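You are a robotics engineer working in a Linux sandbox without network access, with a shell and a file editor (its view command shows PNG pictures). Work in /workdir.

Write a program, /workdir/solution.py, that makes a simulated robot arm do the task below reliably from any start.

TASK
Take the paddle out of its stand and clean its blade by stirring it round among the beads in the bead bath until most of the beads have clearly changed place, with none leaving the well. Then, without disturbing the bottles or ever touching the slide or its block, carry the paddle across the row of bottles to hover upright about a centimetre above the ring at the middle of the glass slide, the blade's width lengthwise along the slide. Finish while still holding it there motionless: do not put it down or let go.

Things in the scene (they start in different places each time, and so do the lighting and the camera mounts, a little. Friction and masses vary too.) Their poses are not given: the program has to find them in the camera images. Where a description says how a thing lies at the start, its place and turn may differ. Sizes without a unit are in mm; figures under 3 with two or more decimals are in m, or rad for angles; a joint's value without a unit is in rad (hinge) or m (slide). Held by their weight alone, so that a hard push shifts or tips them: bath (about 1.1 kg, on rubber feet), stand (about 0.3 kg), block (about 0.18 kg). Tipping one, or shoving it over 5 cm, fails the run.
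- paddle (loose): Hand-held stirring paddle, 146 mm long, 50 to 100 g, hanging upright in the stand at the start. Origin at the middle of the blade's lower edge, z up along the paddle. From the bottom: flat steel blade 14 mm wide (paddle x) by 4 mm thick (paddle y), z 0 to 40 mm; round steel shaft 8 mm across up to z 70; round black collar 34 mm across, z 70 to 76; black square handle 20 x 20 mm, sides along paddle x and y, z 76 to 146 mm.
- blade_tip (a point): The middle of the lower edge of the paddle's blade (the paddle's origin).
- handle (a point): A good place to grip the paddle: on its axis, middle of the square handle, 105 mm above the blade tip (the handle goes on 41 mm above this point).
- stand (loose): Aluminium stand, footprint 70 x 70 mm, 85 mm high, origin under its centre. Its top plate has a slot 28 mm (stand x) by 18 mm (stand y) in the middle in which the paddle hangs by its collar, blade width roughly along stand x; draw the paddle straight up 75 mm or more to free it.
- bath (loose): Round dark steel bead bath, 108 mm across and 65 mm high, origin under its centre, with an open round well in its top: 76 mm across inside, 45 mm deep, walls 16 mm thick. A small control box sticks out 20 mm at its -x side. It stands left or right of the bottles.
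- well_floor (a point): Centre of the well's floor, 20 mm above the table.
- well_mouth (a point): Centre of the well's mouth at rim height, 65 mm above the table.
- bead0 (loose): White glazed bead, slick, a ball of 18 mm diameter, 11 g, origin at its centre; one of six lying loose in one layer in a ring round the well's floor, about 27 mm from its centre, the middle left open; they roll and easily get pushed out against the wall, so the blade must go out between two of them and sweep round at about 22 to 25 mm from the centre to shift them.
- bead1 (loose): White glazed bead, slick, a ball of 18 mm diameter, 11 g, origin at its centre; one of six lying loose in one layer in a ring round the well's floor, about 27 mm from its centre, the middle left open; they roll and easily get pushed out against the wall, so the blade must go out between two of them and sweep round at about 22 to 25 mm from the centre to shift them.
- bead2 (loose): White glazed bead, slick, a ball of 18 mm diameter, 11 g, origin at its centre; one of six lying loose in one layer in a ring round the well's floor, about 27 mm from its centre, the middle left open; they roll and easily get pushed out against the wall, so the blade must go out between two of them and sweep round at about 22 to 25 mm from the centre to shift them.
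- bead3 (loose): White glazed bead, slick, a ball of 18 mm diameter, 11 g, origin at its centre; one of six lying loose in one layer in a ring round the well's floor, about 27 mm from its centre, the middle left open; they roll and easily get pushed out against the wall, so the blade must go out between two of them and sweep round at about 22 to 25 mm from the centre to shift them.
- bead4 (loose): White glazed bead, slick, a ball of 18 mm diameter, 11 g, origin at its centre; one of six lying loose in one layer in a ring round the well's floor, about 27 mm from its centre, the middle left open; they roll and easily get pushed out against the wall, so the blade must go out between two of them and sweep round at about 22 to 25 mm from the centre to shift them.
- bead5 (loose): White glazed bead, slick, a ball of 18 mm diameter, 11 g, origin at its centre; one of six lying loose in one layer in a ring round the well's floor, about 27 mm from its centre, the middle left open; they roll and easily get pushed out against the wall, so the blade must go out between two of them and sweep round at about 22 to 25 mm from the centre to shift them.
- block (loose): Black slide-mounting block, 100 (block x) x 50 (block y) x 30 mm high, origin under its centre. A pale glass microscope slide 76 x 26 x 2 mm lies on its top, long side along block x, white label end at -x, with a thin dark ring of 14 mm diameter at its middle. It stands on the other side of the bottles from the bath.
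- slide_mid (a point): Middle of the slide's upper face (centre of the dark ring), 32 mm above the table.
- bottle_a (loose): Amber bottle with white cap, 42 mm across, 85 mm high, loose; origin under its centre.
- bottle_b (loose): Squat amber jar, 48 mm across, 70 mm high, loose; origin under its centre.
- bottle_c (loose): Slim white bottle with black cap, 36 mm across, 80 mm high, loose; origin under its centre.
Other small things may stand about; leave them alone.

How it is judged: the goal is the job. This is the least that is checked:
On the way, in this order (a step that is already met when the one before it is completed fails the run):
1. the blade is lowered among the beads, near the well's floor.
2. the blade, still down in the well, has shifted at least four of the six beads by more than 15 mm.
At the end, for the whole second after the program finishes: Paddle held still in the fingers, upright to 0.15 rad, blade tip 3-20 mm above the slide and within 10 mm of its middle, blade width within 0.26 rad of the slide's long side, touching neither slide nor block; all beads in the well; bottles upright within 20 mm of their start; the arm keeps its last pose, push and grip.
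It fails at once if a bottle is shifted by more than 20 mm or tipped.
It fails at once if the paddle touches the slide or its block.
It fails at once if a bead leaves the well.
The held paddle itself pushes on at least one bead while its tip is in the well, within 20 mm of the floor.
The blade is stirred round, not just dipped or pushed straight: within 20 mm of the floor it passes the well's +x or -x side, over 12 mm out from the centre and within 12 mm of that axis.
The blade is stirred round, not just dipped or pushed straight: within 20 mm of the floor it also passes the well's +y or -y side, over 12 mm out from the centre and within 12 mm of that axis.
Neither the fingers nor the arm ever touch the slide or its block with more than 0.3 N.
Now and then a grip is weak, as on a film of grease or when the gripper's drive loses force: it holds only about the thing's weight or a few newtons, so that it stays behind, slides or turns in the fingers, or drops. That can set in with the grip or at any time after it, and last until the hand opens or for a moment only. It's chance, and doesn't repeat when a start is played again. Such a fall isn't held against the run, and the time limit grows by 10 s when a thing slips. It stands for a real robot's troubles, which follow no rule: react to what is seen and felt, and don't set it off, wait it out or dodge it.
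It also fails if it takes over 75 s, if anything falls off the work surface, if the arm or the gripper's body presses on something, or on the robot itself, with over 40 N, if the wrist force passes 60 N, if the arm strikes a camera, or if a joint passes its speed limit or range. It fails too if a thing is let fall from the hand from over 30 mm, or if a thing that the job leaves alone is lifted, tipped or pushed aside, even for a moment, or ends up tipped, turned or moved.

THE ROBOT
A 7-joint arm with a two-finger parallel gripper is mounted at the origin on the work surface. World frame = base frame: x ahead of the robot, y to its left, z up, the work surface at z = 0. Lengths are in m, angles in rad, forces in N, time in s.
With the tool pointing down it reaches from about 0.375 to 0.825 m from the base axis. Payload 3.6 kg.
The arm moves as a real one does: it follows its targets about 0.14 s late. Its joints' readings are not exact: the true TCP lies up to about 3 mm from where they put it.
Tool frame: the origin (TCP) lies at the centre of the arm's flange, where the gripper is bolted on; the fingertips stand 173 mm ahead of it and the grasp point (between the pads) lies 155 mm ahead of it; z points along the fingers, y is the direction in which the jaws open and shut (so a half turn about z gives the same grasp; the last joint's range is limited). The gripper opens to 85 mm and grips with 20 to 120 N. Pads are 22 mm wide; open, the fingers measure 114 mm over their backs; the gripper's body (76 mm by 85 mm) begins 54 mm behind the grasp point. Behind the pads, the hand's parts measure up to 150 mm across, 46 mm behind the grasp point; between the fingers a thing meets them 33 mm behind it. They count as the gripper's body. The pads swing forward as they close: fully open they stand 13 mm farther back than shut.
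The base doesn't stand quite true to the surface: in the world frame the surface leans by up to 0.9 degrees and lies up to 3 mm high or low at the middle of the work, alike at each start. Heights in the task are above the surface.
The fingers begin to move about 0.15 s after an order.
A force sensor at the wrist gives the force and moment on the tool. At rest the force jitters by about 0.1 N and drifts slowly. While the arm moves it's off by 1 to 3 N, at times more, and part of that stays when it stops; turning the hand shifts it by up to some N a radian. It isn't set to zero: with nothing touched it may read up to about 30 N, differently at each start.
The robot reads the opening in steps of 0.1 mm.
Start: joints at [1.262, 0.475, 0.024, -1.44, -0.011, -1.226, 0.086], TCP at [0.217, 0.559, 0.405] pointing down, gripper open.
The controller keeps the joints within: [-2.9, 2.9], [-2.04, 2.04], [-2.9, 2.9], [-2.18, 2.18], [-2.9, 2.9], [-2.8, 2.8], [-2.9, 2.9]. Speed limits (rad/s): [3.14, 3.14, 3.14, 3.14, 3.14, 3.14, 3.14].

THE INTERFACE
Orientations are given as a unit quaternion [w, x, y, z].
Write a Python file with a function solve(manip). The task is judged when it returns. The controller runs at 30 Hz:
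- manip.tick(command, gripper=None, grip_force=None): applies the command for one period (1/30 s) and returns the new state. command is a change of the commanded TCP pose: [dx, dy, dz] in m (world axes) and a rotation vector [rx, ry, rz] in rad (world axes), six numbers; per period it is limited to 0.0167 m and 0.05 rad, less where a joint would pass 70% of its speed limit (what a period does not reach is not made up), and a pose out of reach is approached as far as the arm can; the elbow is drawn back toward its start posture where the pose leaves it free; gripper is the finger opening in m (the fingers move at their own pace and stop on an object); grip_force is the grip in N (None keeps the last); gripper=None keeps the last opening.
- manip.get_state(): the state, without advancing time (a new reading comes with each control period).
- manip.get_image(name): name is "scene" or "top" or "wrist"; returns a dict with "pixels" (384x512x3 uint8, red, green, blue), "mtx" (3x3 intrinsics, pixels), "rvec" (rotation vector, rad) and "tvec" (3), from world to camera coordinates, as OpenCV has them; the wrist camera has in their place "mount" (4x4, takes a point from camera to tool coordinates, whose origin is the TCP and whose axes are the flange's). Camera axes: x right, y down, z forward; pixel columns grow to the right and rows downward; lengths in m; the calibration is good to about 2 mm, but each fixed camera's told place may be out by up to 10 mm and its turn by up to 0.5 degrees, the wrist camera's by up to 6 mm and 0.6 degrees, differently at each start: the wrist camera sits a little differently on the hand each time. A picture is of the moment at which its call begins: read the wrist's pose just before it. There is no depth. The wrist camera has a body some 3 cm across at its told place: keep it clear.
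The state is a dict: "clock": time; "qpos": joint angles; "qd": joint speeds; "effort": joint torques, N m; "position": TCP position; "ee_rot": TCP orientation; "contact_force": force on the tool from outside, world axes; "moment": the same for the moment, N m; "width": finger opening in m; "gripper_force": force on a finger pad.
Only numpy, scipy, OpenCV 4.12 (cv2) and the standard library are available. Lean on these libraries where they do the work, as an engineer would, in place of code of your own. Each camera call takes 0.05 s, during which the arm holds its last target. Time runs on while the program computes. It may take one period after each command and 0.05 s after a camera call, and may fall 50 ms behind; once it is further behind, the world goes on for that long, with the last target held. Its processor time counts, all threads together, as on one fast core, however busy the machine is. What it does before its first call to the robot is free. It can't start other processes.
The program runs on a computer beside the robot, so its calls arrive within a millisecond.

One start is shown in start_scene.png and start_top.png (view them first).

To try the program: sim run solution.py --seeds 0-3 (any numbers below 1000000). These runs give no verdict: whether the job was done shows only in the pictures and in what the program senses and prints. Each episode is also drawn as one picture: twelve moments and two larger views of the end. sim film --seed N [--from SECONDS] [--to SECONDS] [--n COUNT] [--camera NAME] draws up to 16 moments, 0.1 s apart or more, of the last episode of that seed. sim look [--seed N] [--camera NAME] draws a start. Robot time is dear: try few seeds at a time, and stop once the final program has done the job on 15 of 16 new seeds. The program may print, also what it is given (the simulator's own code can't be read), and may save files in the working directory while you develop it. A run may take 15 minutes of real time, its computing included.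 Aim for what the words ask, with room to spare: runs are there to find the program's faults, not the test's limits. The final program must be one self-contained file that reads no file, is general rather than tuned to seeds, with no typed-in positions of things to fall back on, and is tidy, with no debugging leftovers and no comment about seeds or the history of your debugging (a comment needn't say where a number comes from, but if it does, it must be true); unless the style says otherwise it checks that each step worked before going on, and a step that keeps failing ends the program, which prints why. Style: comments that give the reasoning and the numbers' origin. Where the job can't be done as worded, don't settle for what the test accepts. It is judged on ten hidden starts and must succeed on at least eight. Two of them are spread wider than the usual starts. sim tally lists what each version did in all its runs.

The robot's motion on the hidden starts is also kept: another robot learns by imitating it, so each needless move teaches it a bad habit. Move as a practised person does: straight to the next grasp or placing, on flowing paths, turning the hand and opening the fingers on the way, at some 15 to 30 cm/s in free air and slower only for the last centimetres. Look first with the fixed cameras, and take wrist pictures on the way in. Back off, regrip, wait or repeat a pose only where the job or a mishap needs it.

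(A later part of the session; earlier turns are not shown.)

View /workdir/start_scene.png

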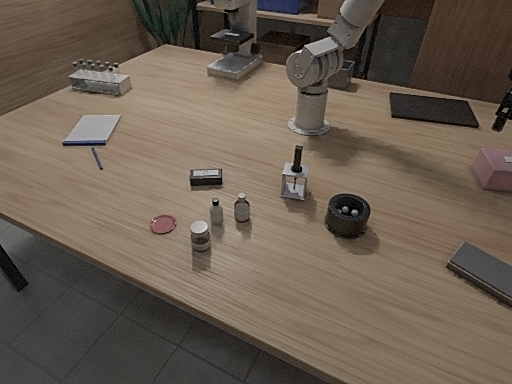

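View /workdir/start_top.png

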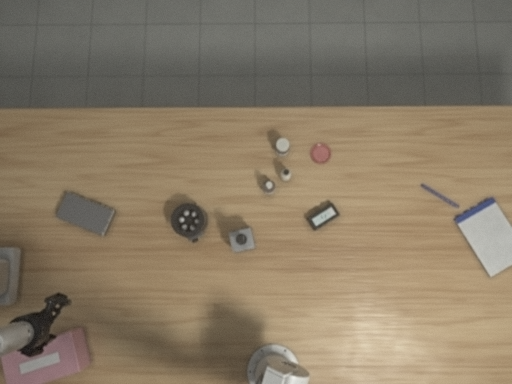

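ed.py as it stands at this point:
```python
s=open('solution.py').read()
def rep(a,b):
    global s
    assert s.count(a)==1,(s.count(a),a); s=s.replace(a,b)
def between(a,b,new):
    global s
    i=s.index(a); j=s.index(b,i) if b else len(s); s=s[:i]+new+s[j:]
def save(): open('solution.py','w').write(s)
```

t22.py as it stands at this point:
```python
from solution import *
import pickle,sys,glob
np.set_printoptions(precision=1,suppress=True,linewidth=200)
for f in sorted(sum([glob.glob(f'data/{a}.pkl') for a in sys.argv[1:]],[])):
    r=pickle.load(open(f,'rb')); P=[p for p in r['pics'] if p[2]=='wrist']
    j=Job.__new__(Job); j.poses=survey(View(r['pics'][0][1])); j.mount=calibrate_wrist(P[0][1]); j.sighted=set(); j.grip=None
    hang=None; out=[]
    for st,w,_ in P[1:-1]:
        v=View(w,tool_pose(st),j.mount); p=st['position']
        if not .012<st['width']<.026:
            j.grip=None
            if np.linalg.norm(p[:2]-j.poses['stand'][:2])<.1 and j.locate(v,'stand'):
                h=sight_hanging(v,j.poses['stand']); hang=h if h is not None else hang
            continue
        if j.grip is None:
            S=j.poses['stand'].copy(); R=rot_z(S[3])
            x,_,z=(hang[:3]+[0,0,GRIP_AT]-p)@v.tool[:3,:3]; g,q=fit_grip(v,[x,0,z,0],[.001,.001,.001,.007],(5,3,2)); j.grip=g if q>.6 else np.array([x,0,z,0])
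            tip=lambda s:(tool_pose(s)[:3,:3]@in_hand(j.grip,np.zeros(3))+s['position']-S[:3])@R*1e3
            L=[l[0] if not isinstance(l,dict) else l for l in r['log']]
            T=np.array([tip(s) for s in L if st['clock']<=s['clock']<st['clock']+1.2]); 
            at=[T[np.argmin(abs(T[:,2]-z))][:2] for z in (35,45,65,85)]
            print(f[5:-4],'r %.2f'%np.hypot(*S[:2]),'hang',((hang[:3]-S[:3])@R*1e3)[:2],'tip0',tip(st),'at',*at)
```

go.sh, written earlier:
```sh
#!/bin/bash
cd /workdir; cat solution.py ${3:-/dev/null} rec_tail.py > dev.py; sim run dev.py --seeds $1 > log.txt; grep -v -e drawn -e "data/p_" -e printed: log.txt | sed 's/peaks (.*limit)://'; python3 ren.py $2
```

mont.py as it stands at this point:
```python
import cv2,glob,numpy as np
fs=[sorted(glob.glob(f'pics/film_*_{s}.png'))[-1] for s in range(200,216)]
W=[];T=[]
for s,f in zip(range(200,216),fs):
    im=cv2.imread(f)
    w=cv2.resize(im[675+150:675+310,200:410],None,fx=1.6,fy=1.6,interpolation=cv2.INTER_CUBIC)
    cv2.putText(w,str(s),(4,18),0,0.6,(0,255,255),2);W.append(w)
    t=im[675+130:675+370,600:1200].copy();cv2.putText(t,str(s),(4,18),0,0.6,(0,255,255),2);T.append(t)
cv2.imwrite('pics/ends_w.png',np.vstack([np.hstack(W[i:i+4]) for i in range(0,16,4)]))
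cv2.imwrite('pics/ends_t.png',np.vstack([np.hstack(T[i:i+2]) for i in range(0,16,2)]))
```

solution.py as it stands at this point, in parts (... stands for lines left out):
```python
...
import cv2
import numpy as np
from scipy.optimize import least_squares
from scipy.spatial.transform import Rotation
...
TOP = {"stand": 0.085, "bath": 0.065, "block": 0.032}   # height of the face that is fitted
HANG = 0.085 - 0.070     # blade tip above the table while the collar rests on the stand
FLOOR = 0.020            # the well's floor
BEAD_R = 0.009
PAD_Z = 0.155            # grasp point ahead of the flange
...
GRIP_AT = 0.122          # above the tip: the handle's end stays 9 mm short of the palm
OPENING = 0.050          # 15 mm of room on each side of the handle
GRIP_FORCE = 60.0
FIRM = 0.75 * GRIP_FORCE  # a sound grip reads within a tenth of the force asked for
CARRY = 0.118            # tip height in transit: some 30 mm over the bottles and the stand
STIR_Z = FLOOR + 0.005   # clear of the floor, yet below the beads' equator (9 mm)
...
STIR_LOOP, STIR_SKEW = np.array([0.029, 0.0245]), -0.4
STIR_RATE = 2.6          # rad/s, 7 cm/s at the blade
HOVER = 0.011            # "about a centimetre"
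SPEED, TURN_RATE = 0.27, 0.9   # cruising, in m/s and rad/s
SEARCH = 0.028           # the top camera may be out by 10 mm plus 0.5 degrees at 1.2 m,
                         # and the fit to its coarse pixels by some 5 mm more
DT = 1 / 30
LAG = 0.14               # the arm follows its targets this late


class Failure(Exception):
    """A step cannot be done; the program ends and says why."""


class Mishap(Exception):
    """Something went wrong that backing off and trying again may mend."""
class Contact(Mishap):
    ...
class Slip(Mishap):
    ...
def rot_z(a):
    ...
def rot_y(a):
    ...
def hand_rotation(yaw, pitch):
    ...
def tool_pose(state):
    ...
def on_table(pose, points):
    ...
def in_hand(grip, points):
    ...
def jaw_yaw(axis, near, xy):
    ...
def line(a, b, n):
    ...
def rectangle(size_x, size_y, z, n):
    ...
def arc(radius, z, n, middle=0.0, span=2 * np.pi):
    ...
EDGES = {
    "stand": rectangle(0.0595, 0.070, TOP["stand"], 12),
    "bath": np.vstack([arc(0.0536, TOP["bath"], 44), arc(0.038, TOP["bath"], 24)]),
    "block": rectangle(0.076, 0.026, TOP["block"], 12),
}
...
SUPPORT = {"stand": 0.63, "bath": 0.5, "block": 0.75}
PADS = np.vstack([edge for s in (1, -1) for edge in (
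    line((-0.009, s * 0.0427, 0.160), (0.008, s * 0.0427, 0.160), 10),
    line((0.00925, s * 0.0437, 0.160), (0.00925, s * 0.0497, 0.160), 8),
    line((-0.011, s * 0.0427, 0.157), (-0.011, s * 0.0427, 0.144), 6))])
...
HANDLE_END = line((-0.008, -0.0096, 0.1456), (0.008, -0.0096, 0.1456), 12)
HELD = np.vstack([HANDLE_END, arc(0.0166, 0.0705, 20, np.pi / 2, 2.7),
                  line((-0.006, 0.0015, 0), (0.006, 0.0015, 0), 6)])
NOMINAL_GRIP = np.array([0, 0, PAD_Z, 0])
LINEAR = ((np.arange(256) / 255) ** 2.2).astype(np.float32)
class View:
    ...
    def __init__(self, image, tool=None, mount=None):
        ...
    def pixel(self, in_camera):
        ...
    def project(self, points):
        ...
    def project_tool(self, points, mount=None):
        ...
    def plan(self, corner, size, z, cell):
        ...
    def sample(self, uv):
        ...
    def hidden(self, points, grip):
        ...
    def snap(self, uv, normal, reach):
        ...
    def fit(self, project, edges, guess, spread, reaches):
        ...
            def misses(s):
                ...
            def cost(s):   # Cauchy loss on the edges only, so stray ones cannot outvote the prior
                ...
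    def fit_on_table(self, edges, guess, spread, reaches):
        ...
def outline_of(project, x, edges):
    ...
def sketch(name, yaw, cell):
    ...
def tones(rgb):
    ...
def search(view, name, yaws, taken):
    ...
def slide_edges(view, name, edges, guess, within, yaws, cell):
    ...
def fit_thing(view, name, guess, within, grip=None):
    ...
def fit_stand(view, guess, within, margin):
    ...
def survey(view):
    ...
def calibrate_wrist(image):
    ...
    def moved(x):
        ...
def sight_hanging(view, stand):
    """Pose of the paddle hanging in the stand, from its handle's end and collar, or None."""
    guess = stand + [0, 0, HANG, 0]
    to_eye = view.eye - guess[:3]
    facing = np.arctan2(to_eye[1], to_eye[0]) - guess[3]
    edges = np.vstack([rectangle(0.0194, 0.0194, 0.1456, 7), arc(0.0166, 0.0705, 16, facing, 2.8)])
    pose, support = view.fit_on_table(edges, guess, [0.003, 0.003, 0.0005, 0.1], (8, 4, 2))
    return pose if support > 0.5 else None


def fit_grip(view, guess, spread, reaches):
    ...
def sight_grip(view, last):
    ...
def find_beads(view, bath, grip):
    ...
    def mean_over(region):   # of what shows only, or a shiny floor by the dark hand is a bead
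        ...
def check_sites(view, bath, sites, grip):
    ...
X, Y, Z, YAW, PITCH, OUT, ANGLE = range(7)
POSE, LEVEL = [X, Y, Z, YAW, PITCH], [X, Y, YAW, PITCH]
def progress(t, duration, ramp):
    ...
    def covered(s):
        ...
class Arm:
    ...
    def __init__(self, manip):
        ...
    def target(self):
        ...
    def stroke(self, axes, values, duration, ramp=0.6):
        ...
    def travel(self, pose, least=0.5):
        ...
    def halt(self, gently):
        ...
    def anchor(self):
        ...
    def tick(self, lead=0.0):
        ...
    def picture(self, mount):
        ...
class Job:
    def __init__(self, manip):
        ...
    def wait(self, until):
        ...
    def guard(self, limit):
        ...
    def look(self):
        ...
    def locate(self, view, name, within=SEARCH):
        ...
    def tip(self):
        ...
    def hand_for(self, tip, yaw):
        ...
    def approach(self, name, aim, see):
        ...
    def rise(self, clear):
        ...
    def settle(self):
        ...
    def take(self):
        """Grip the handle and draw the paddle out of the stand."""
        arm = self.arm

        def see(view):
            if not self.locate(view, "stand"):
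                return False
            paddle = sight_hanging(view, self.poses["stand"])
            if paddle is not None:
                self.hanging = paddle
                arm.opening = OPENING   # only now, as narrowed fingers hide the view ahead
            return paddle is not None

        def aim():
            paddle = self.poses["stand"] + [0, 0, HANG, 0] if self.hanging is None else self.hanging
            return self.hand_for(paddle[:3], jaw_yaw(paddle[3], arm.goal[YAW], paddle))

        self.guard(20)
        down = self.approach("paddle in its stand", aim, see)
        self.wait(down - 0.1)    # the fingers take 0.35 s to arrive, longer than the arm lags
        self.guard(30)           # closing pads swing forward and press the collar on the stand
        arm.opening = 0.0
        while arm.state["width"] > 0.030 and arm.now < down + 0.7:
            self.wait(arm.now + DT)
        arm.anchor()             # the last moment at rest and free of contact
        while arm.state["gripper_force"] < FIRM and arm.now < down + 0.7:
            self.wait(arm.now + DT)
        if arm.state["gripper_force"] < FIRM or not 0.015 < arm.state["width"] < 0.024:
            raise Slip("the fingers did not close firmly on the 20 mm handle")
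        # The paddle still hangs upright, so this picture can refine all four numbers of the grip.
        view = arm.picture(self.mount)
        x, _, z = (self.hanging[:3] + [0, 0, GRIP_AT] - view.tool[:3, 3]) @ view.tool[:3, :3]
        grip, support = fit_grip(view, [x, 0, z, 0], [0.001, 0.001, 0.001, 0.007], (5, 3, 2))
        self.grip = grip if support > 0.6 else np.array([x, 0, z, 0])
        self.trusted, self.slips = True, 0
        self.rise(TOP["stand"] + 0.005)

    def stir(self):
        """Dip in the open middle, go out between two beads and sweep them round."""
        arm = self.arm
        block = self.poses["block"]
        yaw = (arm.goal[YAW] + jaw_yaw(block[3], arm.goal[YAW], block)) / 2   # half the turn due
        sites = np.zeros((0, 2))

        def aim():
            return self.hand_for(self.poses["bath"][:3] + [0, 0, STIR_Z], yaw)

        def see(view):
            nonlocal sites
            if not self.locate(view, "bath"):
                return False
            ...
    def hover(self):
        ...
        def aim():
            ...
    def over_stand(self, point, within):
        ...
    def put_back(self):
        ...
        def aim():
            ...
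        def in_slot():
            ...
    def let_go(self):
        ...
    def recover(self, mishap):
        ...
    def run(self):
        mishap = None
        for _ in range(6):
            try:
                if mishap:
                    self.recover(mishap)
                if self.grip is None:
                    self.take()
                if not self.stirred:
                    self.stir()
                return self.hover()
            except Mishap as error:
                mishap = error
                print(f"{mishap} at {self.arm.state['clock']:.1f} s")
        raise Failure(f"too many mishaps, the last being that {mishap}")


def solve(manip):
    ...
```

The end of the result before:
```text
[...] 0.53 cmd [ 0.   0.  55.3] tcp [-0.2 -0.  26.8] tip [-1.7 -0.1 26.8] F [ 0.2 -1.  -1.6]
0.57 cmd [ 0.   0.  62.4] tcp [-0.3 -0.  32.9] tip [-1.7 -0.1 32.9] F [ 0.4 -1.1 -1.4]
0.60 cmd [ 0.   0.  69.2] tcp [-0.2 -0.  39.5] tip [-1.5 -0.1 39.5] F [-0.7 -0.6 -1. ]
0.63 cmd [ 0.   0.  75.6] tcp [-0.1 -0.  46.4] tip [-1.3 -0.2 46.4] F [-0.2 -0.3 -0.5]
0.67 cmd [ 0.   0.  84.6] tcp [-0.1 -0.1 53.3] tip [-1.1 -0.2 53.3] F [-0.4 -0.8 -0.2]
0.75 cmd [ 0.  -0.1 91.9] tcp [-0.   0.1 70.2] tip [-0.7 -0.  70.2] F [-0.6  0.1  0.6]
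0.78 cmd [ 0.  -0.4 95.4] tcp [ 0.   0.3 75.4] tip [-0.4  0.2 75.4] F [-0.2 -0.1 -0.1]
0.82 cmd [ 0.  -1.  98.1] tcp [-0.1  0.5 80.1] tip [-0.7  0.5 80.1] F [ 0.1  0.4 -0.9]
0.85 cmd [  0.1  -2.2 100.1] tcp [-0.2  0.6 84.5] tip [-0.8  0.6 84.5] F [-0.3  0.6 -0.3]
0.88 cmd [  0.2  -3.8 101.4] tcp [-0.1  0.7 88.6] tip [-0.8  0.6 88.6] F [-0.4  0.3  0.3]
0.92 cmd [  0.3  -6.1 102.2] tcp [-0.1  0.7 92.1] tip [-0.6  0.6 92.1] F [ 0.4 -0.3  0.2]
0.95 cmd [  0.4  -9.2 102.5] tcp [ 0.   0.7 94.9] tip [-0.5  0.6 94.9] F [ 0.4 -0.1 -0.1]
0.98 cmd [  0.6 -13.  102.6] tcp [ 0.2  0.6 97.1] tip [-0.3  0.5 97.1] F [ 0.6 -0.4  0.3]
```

```bash
cd /workdir && cp solution.py v19.py && python3 - <<'E'
from ed import *
import ed
rep('''        """Grip the handle and draw the paddle out of the stand."""
''','''        """Grip the handle of the paddle hanging in the stand."""
''')
rep('''        self.trusted, self.slips = True, 0
        self.rise(TOP["stand"] + 0.005)
''','''        self.trusted, self.slips = True, 0

    def draw(self):
        """Draw the paddle out through the middle of the slot.

        The shaft has 10 mm of play in the slot but the blade only 7 mm, so a paddle lifted from
        wherever it hangs may hook the top plate with its blade's shoulder and tip the stand.
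        """
        arm, stand = self.arm, self.poses["stand"][:3]
        middle = self.hand_for(stand * (1 + SWAY / np.hypot(*stand[:2])), arm.goal[YAW])[:2]
        if np.linalg.norm(middle - arm.goal[:2]) > 0.005:   # far aside: do not drag the collar
            self.wait(arm.stroke([Z], arm.goal[Z] + 0.008, 0.3) - 0.1)
            self.wait(arm.stroke([X, Y], middle, 0.4) - 0.2)
        else:   # done within the first 25 mm of the rise, before the shoulders reach the plate
            arm.stroke([X, Y], middle, 0.35)
        self.rise(TOP["stand"] + 0.005)
''')
rep('''                    self.take()
''','''                    self.take()
                    self.draw()
''')
rep('''LAG = 0.14               # the arm follows its targets this late
''','''LAG = 0.14               # the arm follows its targets this late
SWAY = 0.002             # measured: on a lift from rest the tip strays this far toward the base
''')
save()
E
awk 'length>100' solution.py
cat > inj.py <<'E'


_run = Job.run
def run(self):
    arm = self.arm
    self.take()
    S = self.poses['stand']; ax = rot_z(S[3])[:2, 0]; ax = -ax * np.sign(ax @ S[:2])
    self.wait(arm.stroke([Z], arm.goal[Z] + .005, .5))
    self.wait(arm.stroke([X, Y], self.hand_for(S[:3] + np.r_[ax * .008, 0], arm.goal[YAW])[:2], .6))
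    self.wait(arm.stroke([Z], arm.goal[Z] - .0045, .5) + .3)
    self.grip = None; self.let_go()
    self.take(); self.draw(); self.wait(arm.now + .8)
Job.run = run
E
./go.sh 113 k inj.py; ./go.sh 11 k inj.py; python3 t22.py 'k_*'; sim tally | tail -2
```

```text
seed 113: ran (11.43 s, 0.05 s of it while the program computed)
   {'wrist_N': 9.09, 'joint_speed': 0.36}
1 run
seed 11: ran (10.54 s, 0.12 s of it while the program computed)
   {'wrist_N': 14.31, 'joint_speed': 0.25}
    Traceback (most recent call last):
      File "/workdir/dev.py", line 922, in solve
        try: _solve(M())
             ~~~~~~^^^^^
      File "/workdir/dev.py", line 893, in solve
        Job(manip).run()
        ~~~~~~~~~~~~~~^^
      File "/workdir/dev.py", line 907, in run
        self.take(); self.draw(); self.wait(arm.now + .8)
        ~~~~~~~~~^^
      File "/workdir/dev.py", line 706, in take
        down = self.approach("paddle in its stand", aim, see)
      File "/workdir/dev.py", line 662, in approach
        raise Mishap(f"the wrist camera cannot make out the {name}")
    program.Mishap: the wrist camera cannot make out the paddle in its stand
    
1 run
k_11 r 0.43 hang [-0.9 -0.5] tip0 [-1.4 -0.1 15.7] at [-3.  -0.6] [-3.  -0.6] [-3.  -0.6] [-3.  -0.6]
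k_113 r 0.45 hang [-1.4  1.2] tip0 [-0.6  0.5 14.7] at [-3.1  0.2] [-3.1  0.2] [-3.1  0.2] [-3.1  0.2]
k_113 r 0.45 hang [-6.9  0.6] tip0 [-6.4 -0.1 14.6] at [ 0.8 -0.3] [ 1.7 -0.6] [ 1.4 -0.4] [ 2.3 -0.9]
version 20, dev.py: 2 runs, on seeds 11,113; peak wrist force 14 N, highest fall 0 mm, largest shift of a thing to be left alone 0 mm
The program as it stands hasn't run.
```

```bash
cd /workdir && cat > t24.py <<'E'
from solution import *
import pickle,sys,glob,time
np.set_printoptions(precision=1,suppress=True,linewidth=200)
def sh(view,stand,along):
    guess = stand + np.r_[rot_z(stand[3])@[along,0,HANG],0]
    to_eye = view.eye - guess[:3]
    facing = np.arctan2(to_eye[1], to_eye[0]) - guess[3]
    edges = np.vstack([rectangle(0.0194, 0.0194, 0.1456, 7), arc(0.0166, 0.0705, 16, facing, 2.8)])
    return view.fit_on_table(edges, guess, [0.003, 0.003, 0.0005, 0.1], (8, 4, 2))
for f in sys.argv[1:]:
    r=pickle.load(open(f'data/{f}.pkl','rb')); P=[p for p in r['pics'] if p[2]=='wrist']
    j=Job.__new__(Job); j.poses=survey(View(r['pics'][0][1])); j.mount=calibrate_wrist(P[0][1]); j.sighted=set(); j.grip=None
    for st,w,_ in P[1:-1]:
        v=View(w,tool_pose(st),j.mount); p=st['position']
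        if st['width']>.026 and np.linalg.norm(p[:2]-j.poses['stand'][:2])<.1:
            ok=j.locate(v,'stand'); S=j.poses['stand']; t=time.process_time()
            print(f,'%.1f'%st['clock'],ok,*['%s %.2f |'%(((a[:3]-S[:3])@rot_z(S[3])*1e3)[:2],b) for a,b in (sh(v,S,x) for x in (0,-.007,.007))],'%.0fms'%((time.process_time()-t)*1e3))
    cv2.imwrite(f'pics/x_{f}.png',cv2.resize(P[-2][1]['pixels'][...,::-1],None,fx=2,fy=2))
E
python3 t24.py k_11 k_113
```

View /workdir/pics/x_k_11.png

```text
k_11 2.7 True [-2.1  0.1] 0.52 | [-2.9  0.3] 0.55 | [-0.2  0.1] 0.39 | 31ms
k_11 2.9 True [-0.7  0.1] 0.70 | [-0.7  0.2] 0.75 | [-0.6  0.1] 0.73 | 31ms
k_11 3.2 True [-1.  -0.4] 0.84 | [-1.  -0.4] 0.86 | [ 8.  -0.4] 0.34 | 32ms
k_11 3.4 True [-0.9 -0.5] 0.77 | [-1.  -0.5] 0.77 | [ 5.9 -1. ] 0.39 | 37ms
k_11 6.9 True [-0.9 -0.2] 0.32 | [-8.2 -0. ] 0.75 | [ 6.5 -0.4] 0.34 | 33ms
k_11 7.2 True [-1.1  0.2] 0.34 | [-8.2  0.1] 0.75 | [10.   1.6] 0.23 | 38ms
k_11 7.4 True [-6.7 -0.2] 0.41 | [-8.2  0.2] 0.82 | [ 9.4 -5.7] 0.27 | 50ms
k_11 7.7 True [-3.3 -0.4] 0.39 | [-8.2  0. ] 0.77 | [10.8  2.1] 0.23 | 36ms
k_11 7.9 True [-2.4 -0. ] 0.36 | [-8.2  0.3] 0.77 | [ 6.9 -5.3] 0.32 | 34ms
k_11 8.2 True [-1.4 -0.1] 0.30 | [-8.2 -0. ] 0.77 | [11.3  0.5] 0.36 | 37ms
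k_11 8.4 True [-1.1 -0. ] 0.30 | [-8.2 -0. ] 0.73 | [11.2  0. ] 0.32 | 28ms
k_11 8.7 True [-1.2  0.3] 0.32 | [-8.2  0.2] 0.77 | [11.3 -0.4] 0.34 | 32ms
k_11 8.9 True [-1.1  0.2] 0.39 | [-8.2  0.2] 0.82 | [ 6.1 -5. ] 0.39 | 37ms
k_113 2.4 True [-1.3  0.8] 0.82 | [-1.3  0.8] 0.80 | [-1.2  0.8] 0.86 | 31ms
k_113 2.6 True [-1.4  1.2] 0.80 | [-1.4  1.2] 0.82 | [-1.3  1.2] 0.80 | 33ms
k_113 2.9 True [-1.3  1.2] 0.77 | [-1.3  1.3] 0.77 | [4.6 1. ] 0.39 | 31ms
k_113 3.1 True [-1.4  1.2] 0.73 | [-1.4  1.2] 0.75 | [4.9 1. ] 0.34 | 33ms
k_113 6.6 True [-4.1  0.7] 0.43 | [-8.6  0.7] 0.77 | [6.4 1. ] 0.39 | 32ms
k_113 6.9 True [-7.1  0.5] 0.66 | [-8.6  0.6] 0.75 | [10.6  1.2] 0.41 | 31ms
k_113 7.1 True [-3.2  0.6] 0.39 | [-8.5  0.7] 0.75 | [10.9  1. ] 0.34 | 34ms
k_113 7.4 True [-5.9  0.7] 0.43 | [-8.6  0.7] 0.75 | [7.8 0.6] 0.27 | 42ms
```

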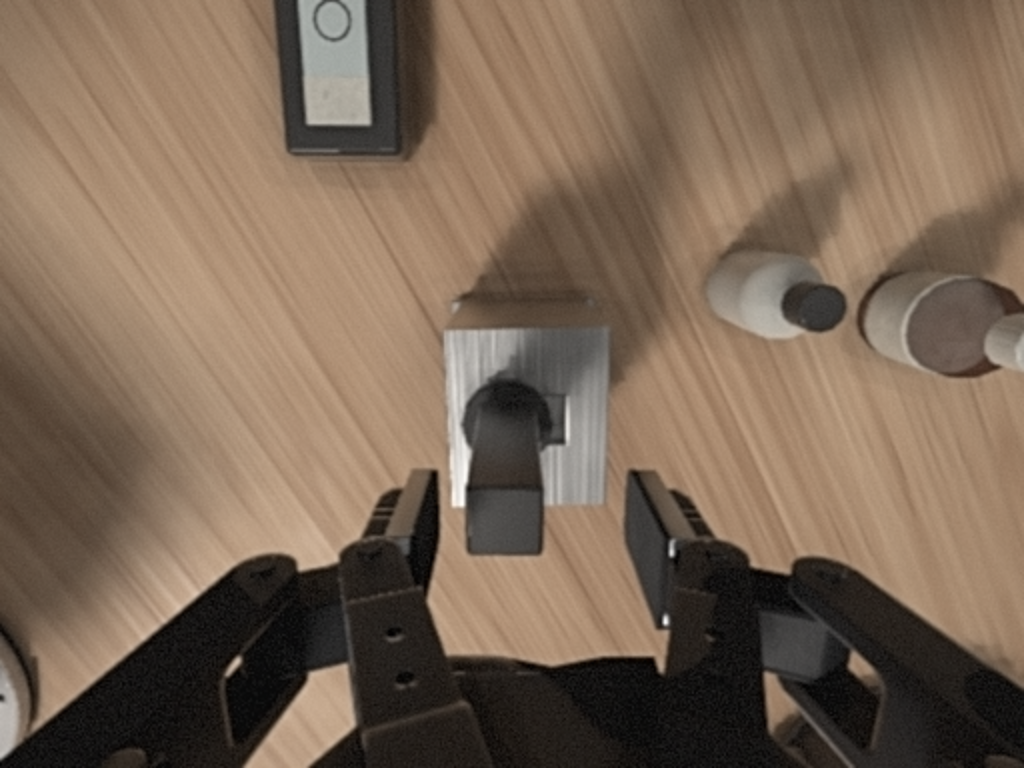

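```bash
cd /workdir && python3 - <<'E'
from ed import *
rep('''    pose, support = view.fit_on_table(edges, guess, [0.003, 0.003, 0.0005, 0.1], (8, 4, 2))
    return pose if support > 0.5 else None
''','''    best, pose = 0.5, None
    for along in (0, -0.007, 0.007):   # a slip may have left it toward an end of the slot
        start = guess + np.r_[rot_z(guess[3]) @ [along, 0, 0], 0]
        fitted, support = view.fit_on_table(edges, start, [0.003, 0.003, 0.0005, 0.1], (8, 4, 2))
        if support > best:
            best, pose = support, fitted
        if best > 0.7:
            break
    return pose
''')
save()
E
awk 'length>100' solution.py
python3 t22.py 'd_*' 'e_*' 'h_*' | cut -c1-60; ./go.sh 11 k inj.py; python3 t22.py 'k_11'; sim tally | tail -2
```

```text
d_11 r 0.43 hang [-0.9 -0.9] tip0 [-1.2 -0.6 16. ] at [-5.2 
d_15 r 0.43 hang [-0.   0.1] tip0 [ 0.3 -1.  15.1] at [-2.6 
d_20 r 0.46 hang [-0.2 -0.4] tip0 [-1.  -0.  14.7] at [-3.1 
d_21 r 0.58 hang [-2.   1.3] tip0 [-1.9 -0.3 14.1] at [-4.6 
d_22 r 0.57 hang [-1.  -0.5] tip0 [-0.7 -1.  14.5] at [-3.3 
d_23 r 0.57 hang [0.2 0.2] tip0 [ 1.1 -0.3 13.6] at [-1.7  0
d_24 r 0.51 hang [-0.1  0.3] tip0 [ 0.8  0.3 14.9] at [-1.8 
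d_25 r 0.50 hang [0.7 0.3] tip0 [ 0. -0. 15.] at [-2.3 -2.7]
d_26 r 0.48 hang [-0.3 -0.2] tip0 [ 0.  -1.  15.7] at [-3.5 
d_27 r 0.49 hang [-1.4  1.8] tip0 [-0.2  0.5 14.2] at [-3.3 
d_28 r 0.58 hang [ 0.6 -0.7] tip0 [ 0.9 -0.9 15.3] at [-0.5 
d_29 r 0.57 hang [-0.4  0.9] tip0 [ 0.2  0.1 15.3] at [-2.4 
d_30 r 0.48 hang [-0.7 -0.2] tip0 [-1.2 -0.3 16.5] at [-5.2 
d_31 r 0.44 hang [-0.1  0.6] tip0 [ 1.4 -0.3 14.4] at [-0.9 
d_32 r 0.55 hang [ 0.3 -1.1] tip0 [-0.1 -1.3 16. ] at [-4.5 
d_8 r 0.51 hang [-0.7  0. ] tip0 [-0.8 -0.9 14.8] at [-4.1 -
e_33 r 0.51 hang [ 0.5 -0.4] tip0 [ 0.5 -0.8 15.7] at [-4. -
e_34 r 0.44 hang [-1.2  0.5] tip0 [-0.8 -0.1 14.7] at [-3.9 
e_35 r 0.56 hang [-0.5  0.9] tip0 [-0.9 -0.1 14.3] at [-3.5 
e_36 r 0.55 hang [ 0.  -0.4] tip0 [-0.1 -0.9 15. ] at [-2.9 
h_102 r 0.48 hang [0.5 1.1] tip0 [ 0.9  1.  14.8] at [-1.8  
h_104 r 0.58 hang [0.4 0.3] tip0 [ 1.3 -0.6 14.7] at [-1.2  
h_109 r 0.49 hang [-1.   0.1] tip0 [-1.6 -0.4 14.7] at [-4.7
h_110 r 0.59 hang [0.7 0.7] tip0 [ 1.5  0.2 14.5] at [ 4.2 -
h_110 r 0.59 hang [ 0.8 -0. ] tip0 [ 0.6 -0.5 14.1] at [ 3.1
seed 11: ran (11.7 s, 0.08 s of it while the program computed)
   {'wrist_N': 13.69, 'joint_speed': 0.25}
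1 run
k_11 r 0.43 hang [-0.9 -0.5] tip0 [-1.3 -0.7 15.8] at [-2.8 -1.1] [-2.8 -1.1] [-2.8 -1.1] [-2.8 -1.1]
k_11 r 0.43 hang [-8.2 -0.4] tip0 [-7.8 -0.2 15.3] at [ 1.1 -0.9] [ 2.1 -1. ] [ 1.8 -1. ] [ 2.8 -0.8]
version 21, dev.py: 1 runs, on seeds 11; peak wrist force 14 N, highest fall 0 mm, largest shift of a thing to be left alone 0 mm
The program as it stands hasn't run.
```

```bash
cd /workdir && sim run solution.py --seeds 300-307 2>&1 | grep -v -e drawn -e printed: | sed 's/peaks (.*limit)://'; sim tally | tail -1
```

```text
seed 300: ran (17.12 s, 0.07 s of it while the program computed)
   {'wrist_N': 14.2, 'joint_speed': 0.46}
    saw a bead swept from its place 7 times
    holding the blade 10.8 mm above the slide, 0.5 mm from the ring's centre
seed 301: ran (17.62 s, 0.19 s of it while the program computed)
   {'wrist_N': 10.21, 'joint_speed': 0.35}
    saw a bead swept from its place 7 times
    holding the blade 10.1 mm above the slide, 0.1 mm from the ring's centre
seed 302: ran (17.72 s, 0.07 s of it while the program computed)
   {'wrist_N': 13.72, 'joint_speed': 0.28}
    saw a bead swept from its place 5 times
    holding the blade 9.3 mm above the slide, 0.4 mm from the ring's centre
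seed 303: ran (16.71 s, 0.09 s of it while the program computed)
   {'wrist_N': 16.16, 'joint_speed': 0.37}
    saw a bead swept from its place 6 times
    holding the blade 8.8 mm above the slide, 0.4 mm from the ring's centre
seed 304: ran (30.91 s, 0.07 s of it while the program computed)
   {'wrist_N': 11.22, 'joint_speed': 0.28}
    the gripper has lost its force at 11.5 s
    saw a bead swept from its place 3 times
    holding the blade 10.5 mm above the slide, 0.7 mm from the ring's centre
seed 305: ran (16.76 s, 0.06 s of it while the program computed)
   {'wrist_N': 9.88, 'joint_speed': 0.34}
    saw a bead swept from its place 6 times
    holding the blade 8.9 mm above the slide, 0.7 mm from the ring's centre
seed 306: ran (17.38 s, 0.05 s of it while the program computed)
   {'wrist_N': 4.62, 'joint_speed': 0.43}
    saw a bead swept from its place 5 times
    holding the blade 9.2 mm above the slide, 0.7 mm from the ring's centre
seed 307: ran (17.68 s, 0.07 s of it while the program computed)
   {'wrist_N': 11.05, 'joint_speed': 0.22}
    saw a bead swept from its place 5 times
    holding the blade 11.4 mm above the slide, 0.2 mm from the ring's centre
8 run
version 22, solution.py as it stands: 8 runs, on seeds 300-307; peak wrist force 16 N, highest fall 1 mm, largest shift of a thing to be left alone 0 mm
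```

```bash
cd /workdir && sim run solution.py --seeds 308-315 2>&1 | grep -v -e drawn -e printed: | sed 's/peaks (.*limit)://'; sim tally | tail -1; sed -i 's/range(200,216)/range(300,316)/g' mont.py; python3 mont.py
```

View /workdir/pics/ends_w.png

View /workdir/pics/ends_t.png

```text
seed 308: ran (16.72 s)
   {'wrist_N': 13.84, 'joint_speed': 0.38}
    saw a bead swept from its place 5 times
    holding the blade 10.4 mm above the slide, 0.2 mm from the ring's centre
seed 309: ran (18.02 s)
   {'wrist_N': 13.78, 'joint_speed': 0.32}
    saw a bead swept from its place 6 times
    holding the blade 10.1 mm above the slide, 1.9 mm from the ring's centre
seed 310: ran (16.18 s)
   {'wrist_N': 14.9, 'joint_speed': 0.28}
    saw a bead swept from its place 5 times
    holding the blade 11.0 mm above the slide, 0.3 mm from the ring's centre
seed 311: ran (17.73 s, 0.07 s of it while the program computed)
   {'wrist_N': 8.92, 'joint_speed': 0.31}
    saw a bead swept from its place 4 times
    holding the blade 9.7 mm above the slide, 1.9 mm from the ring's centre
seed 312: ran (17.23 s, 0.13 s of it while the program computed)
   {'wrist_N': 13.97, 'joint_speed': 0.28}
    saw a bead swept from its place 5 times
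    holding the blade 11.7 mm above the slide, 3.0 mm from the ring's centre
seed 313: ran (17.18 s, 0.1 s of it while the program computed)
   {'wrist_N': 10.17, 'joint_speed': 0.28}
    saw a bead swept from its place 4 times
    holding the blade 11.0 mm above the slide, 1.3 mm from the ring's centre
seed 314: ran (17.51 s, 0.06 s of it while the program computed)
   {'wrist_N': 9.4, 'joint_speed': 0.36}
    saw a bead swept from its place 5 times
    holding the blade 10.4 mm above the slide, 0.2 mm from the ring's centre
seed 315: ran (16.97 s, 0.06 s of it while the program computed)
   {'wrist_N': 11.54, 'joint_speed': 0.3}
    saw a bead swept from its place 5 times
    holding the blade 11.0 mm above the slide, 0.1 mm from the ring's centre
8 run
version 22, solution.py as it stands: 16 runs, on seeds 300-315; peak wrist force 16 N, highest fall 1 mm, largest shift of a thing to be left alone 0 mm
```

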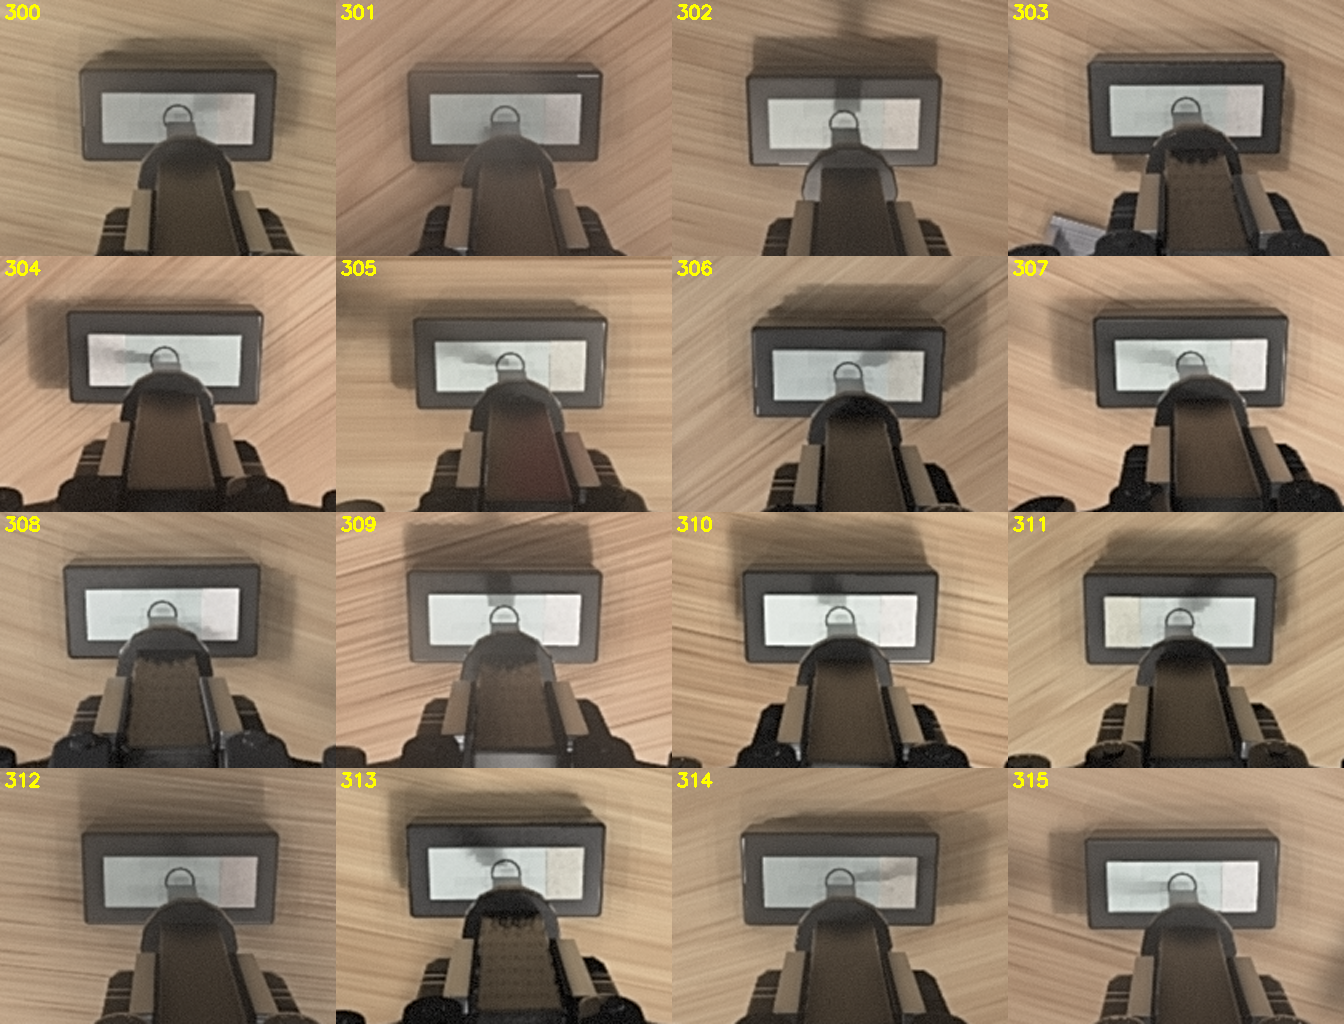

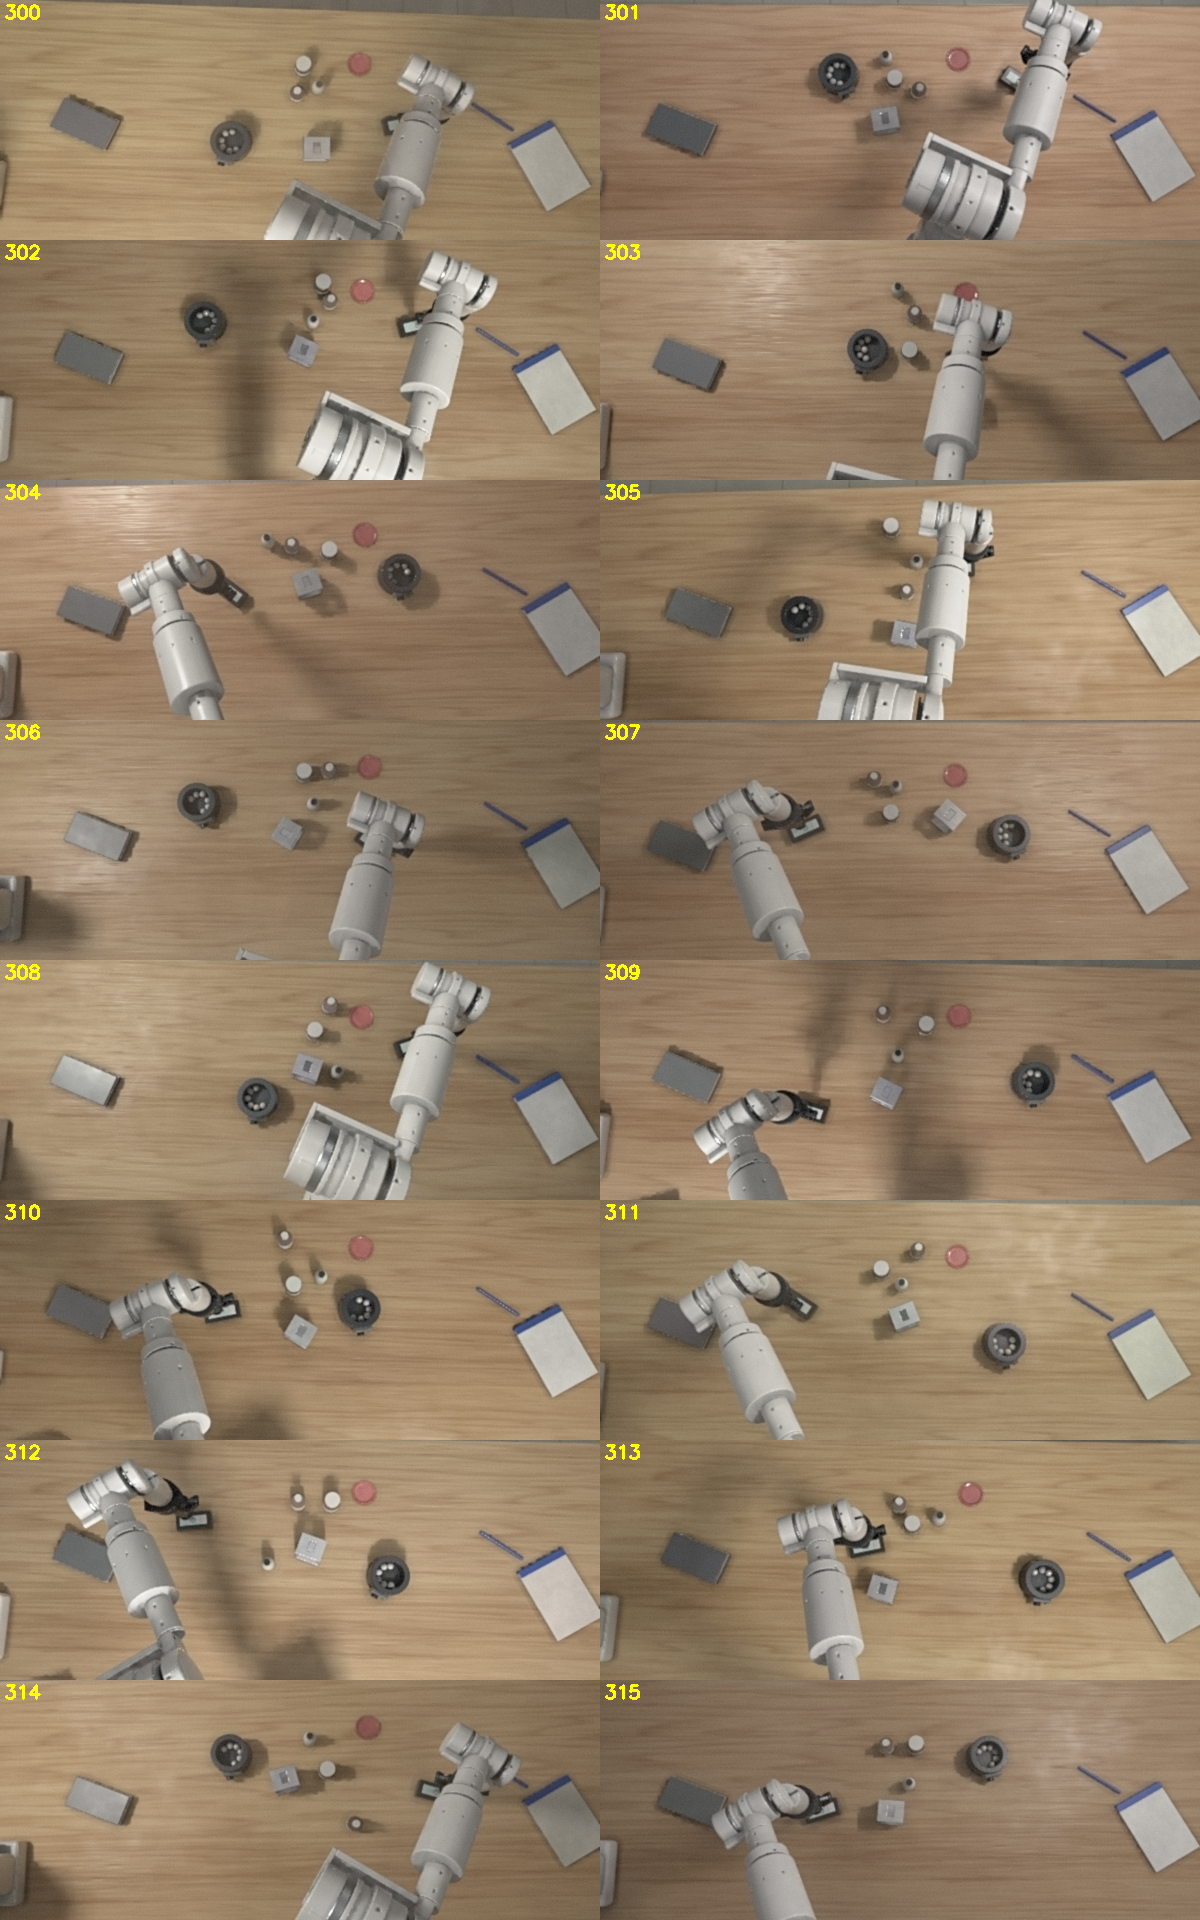

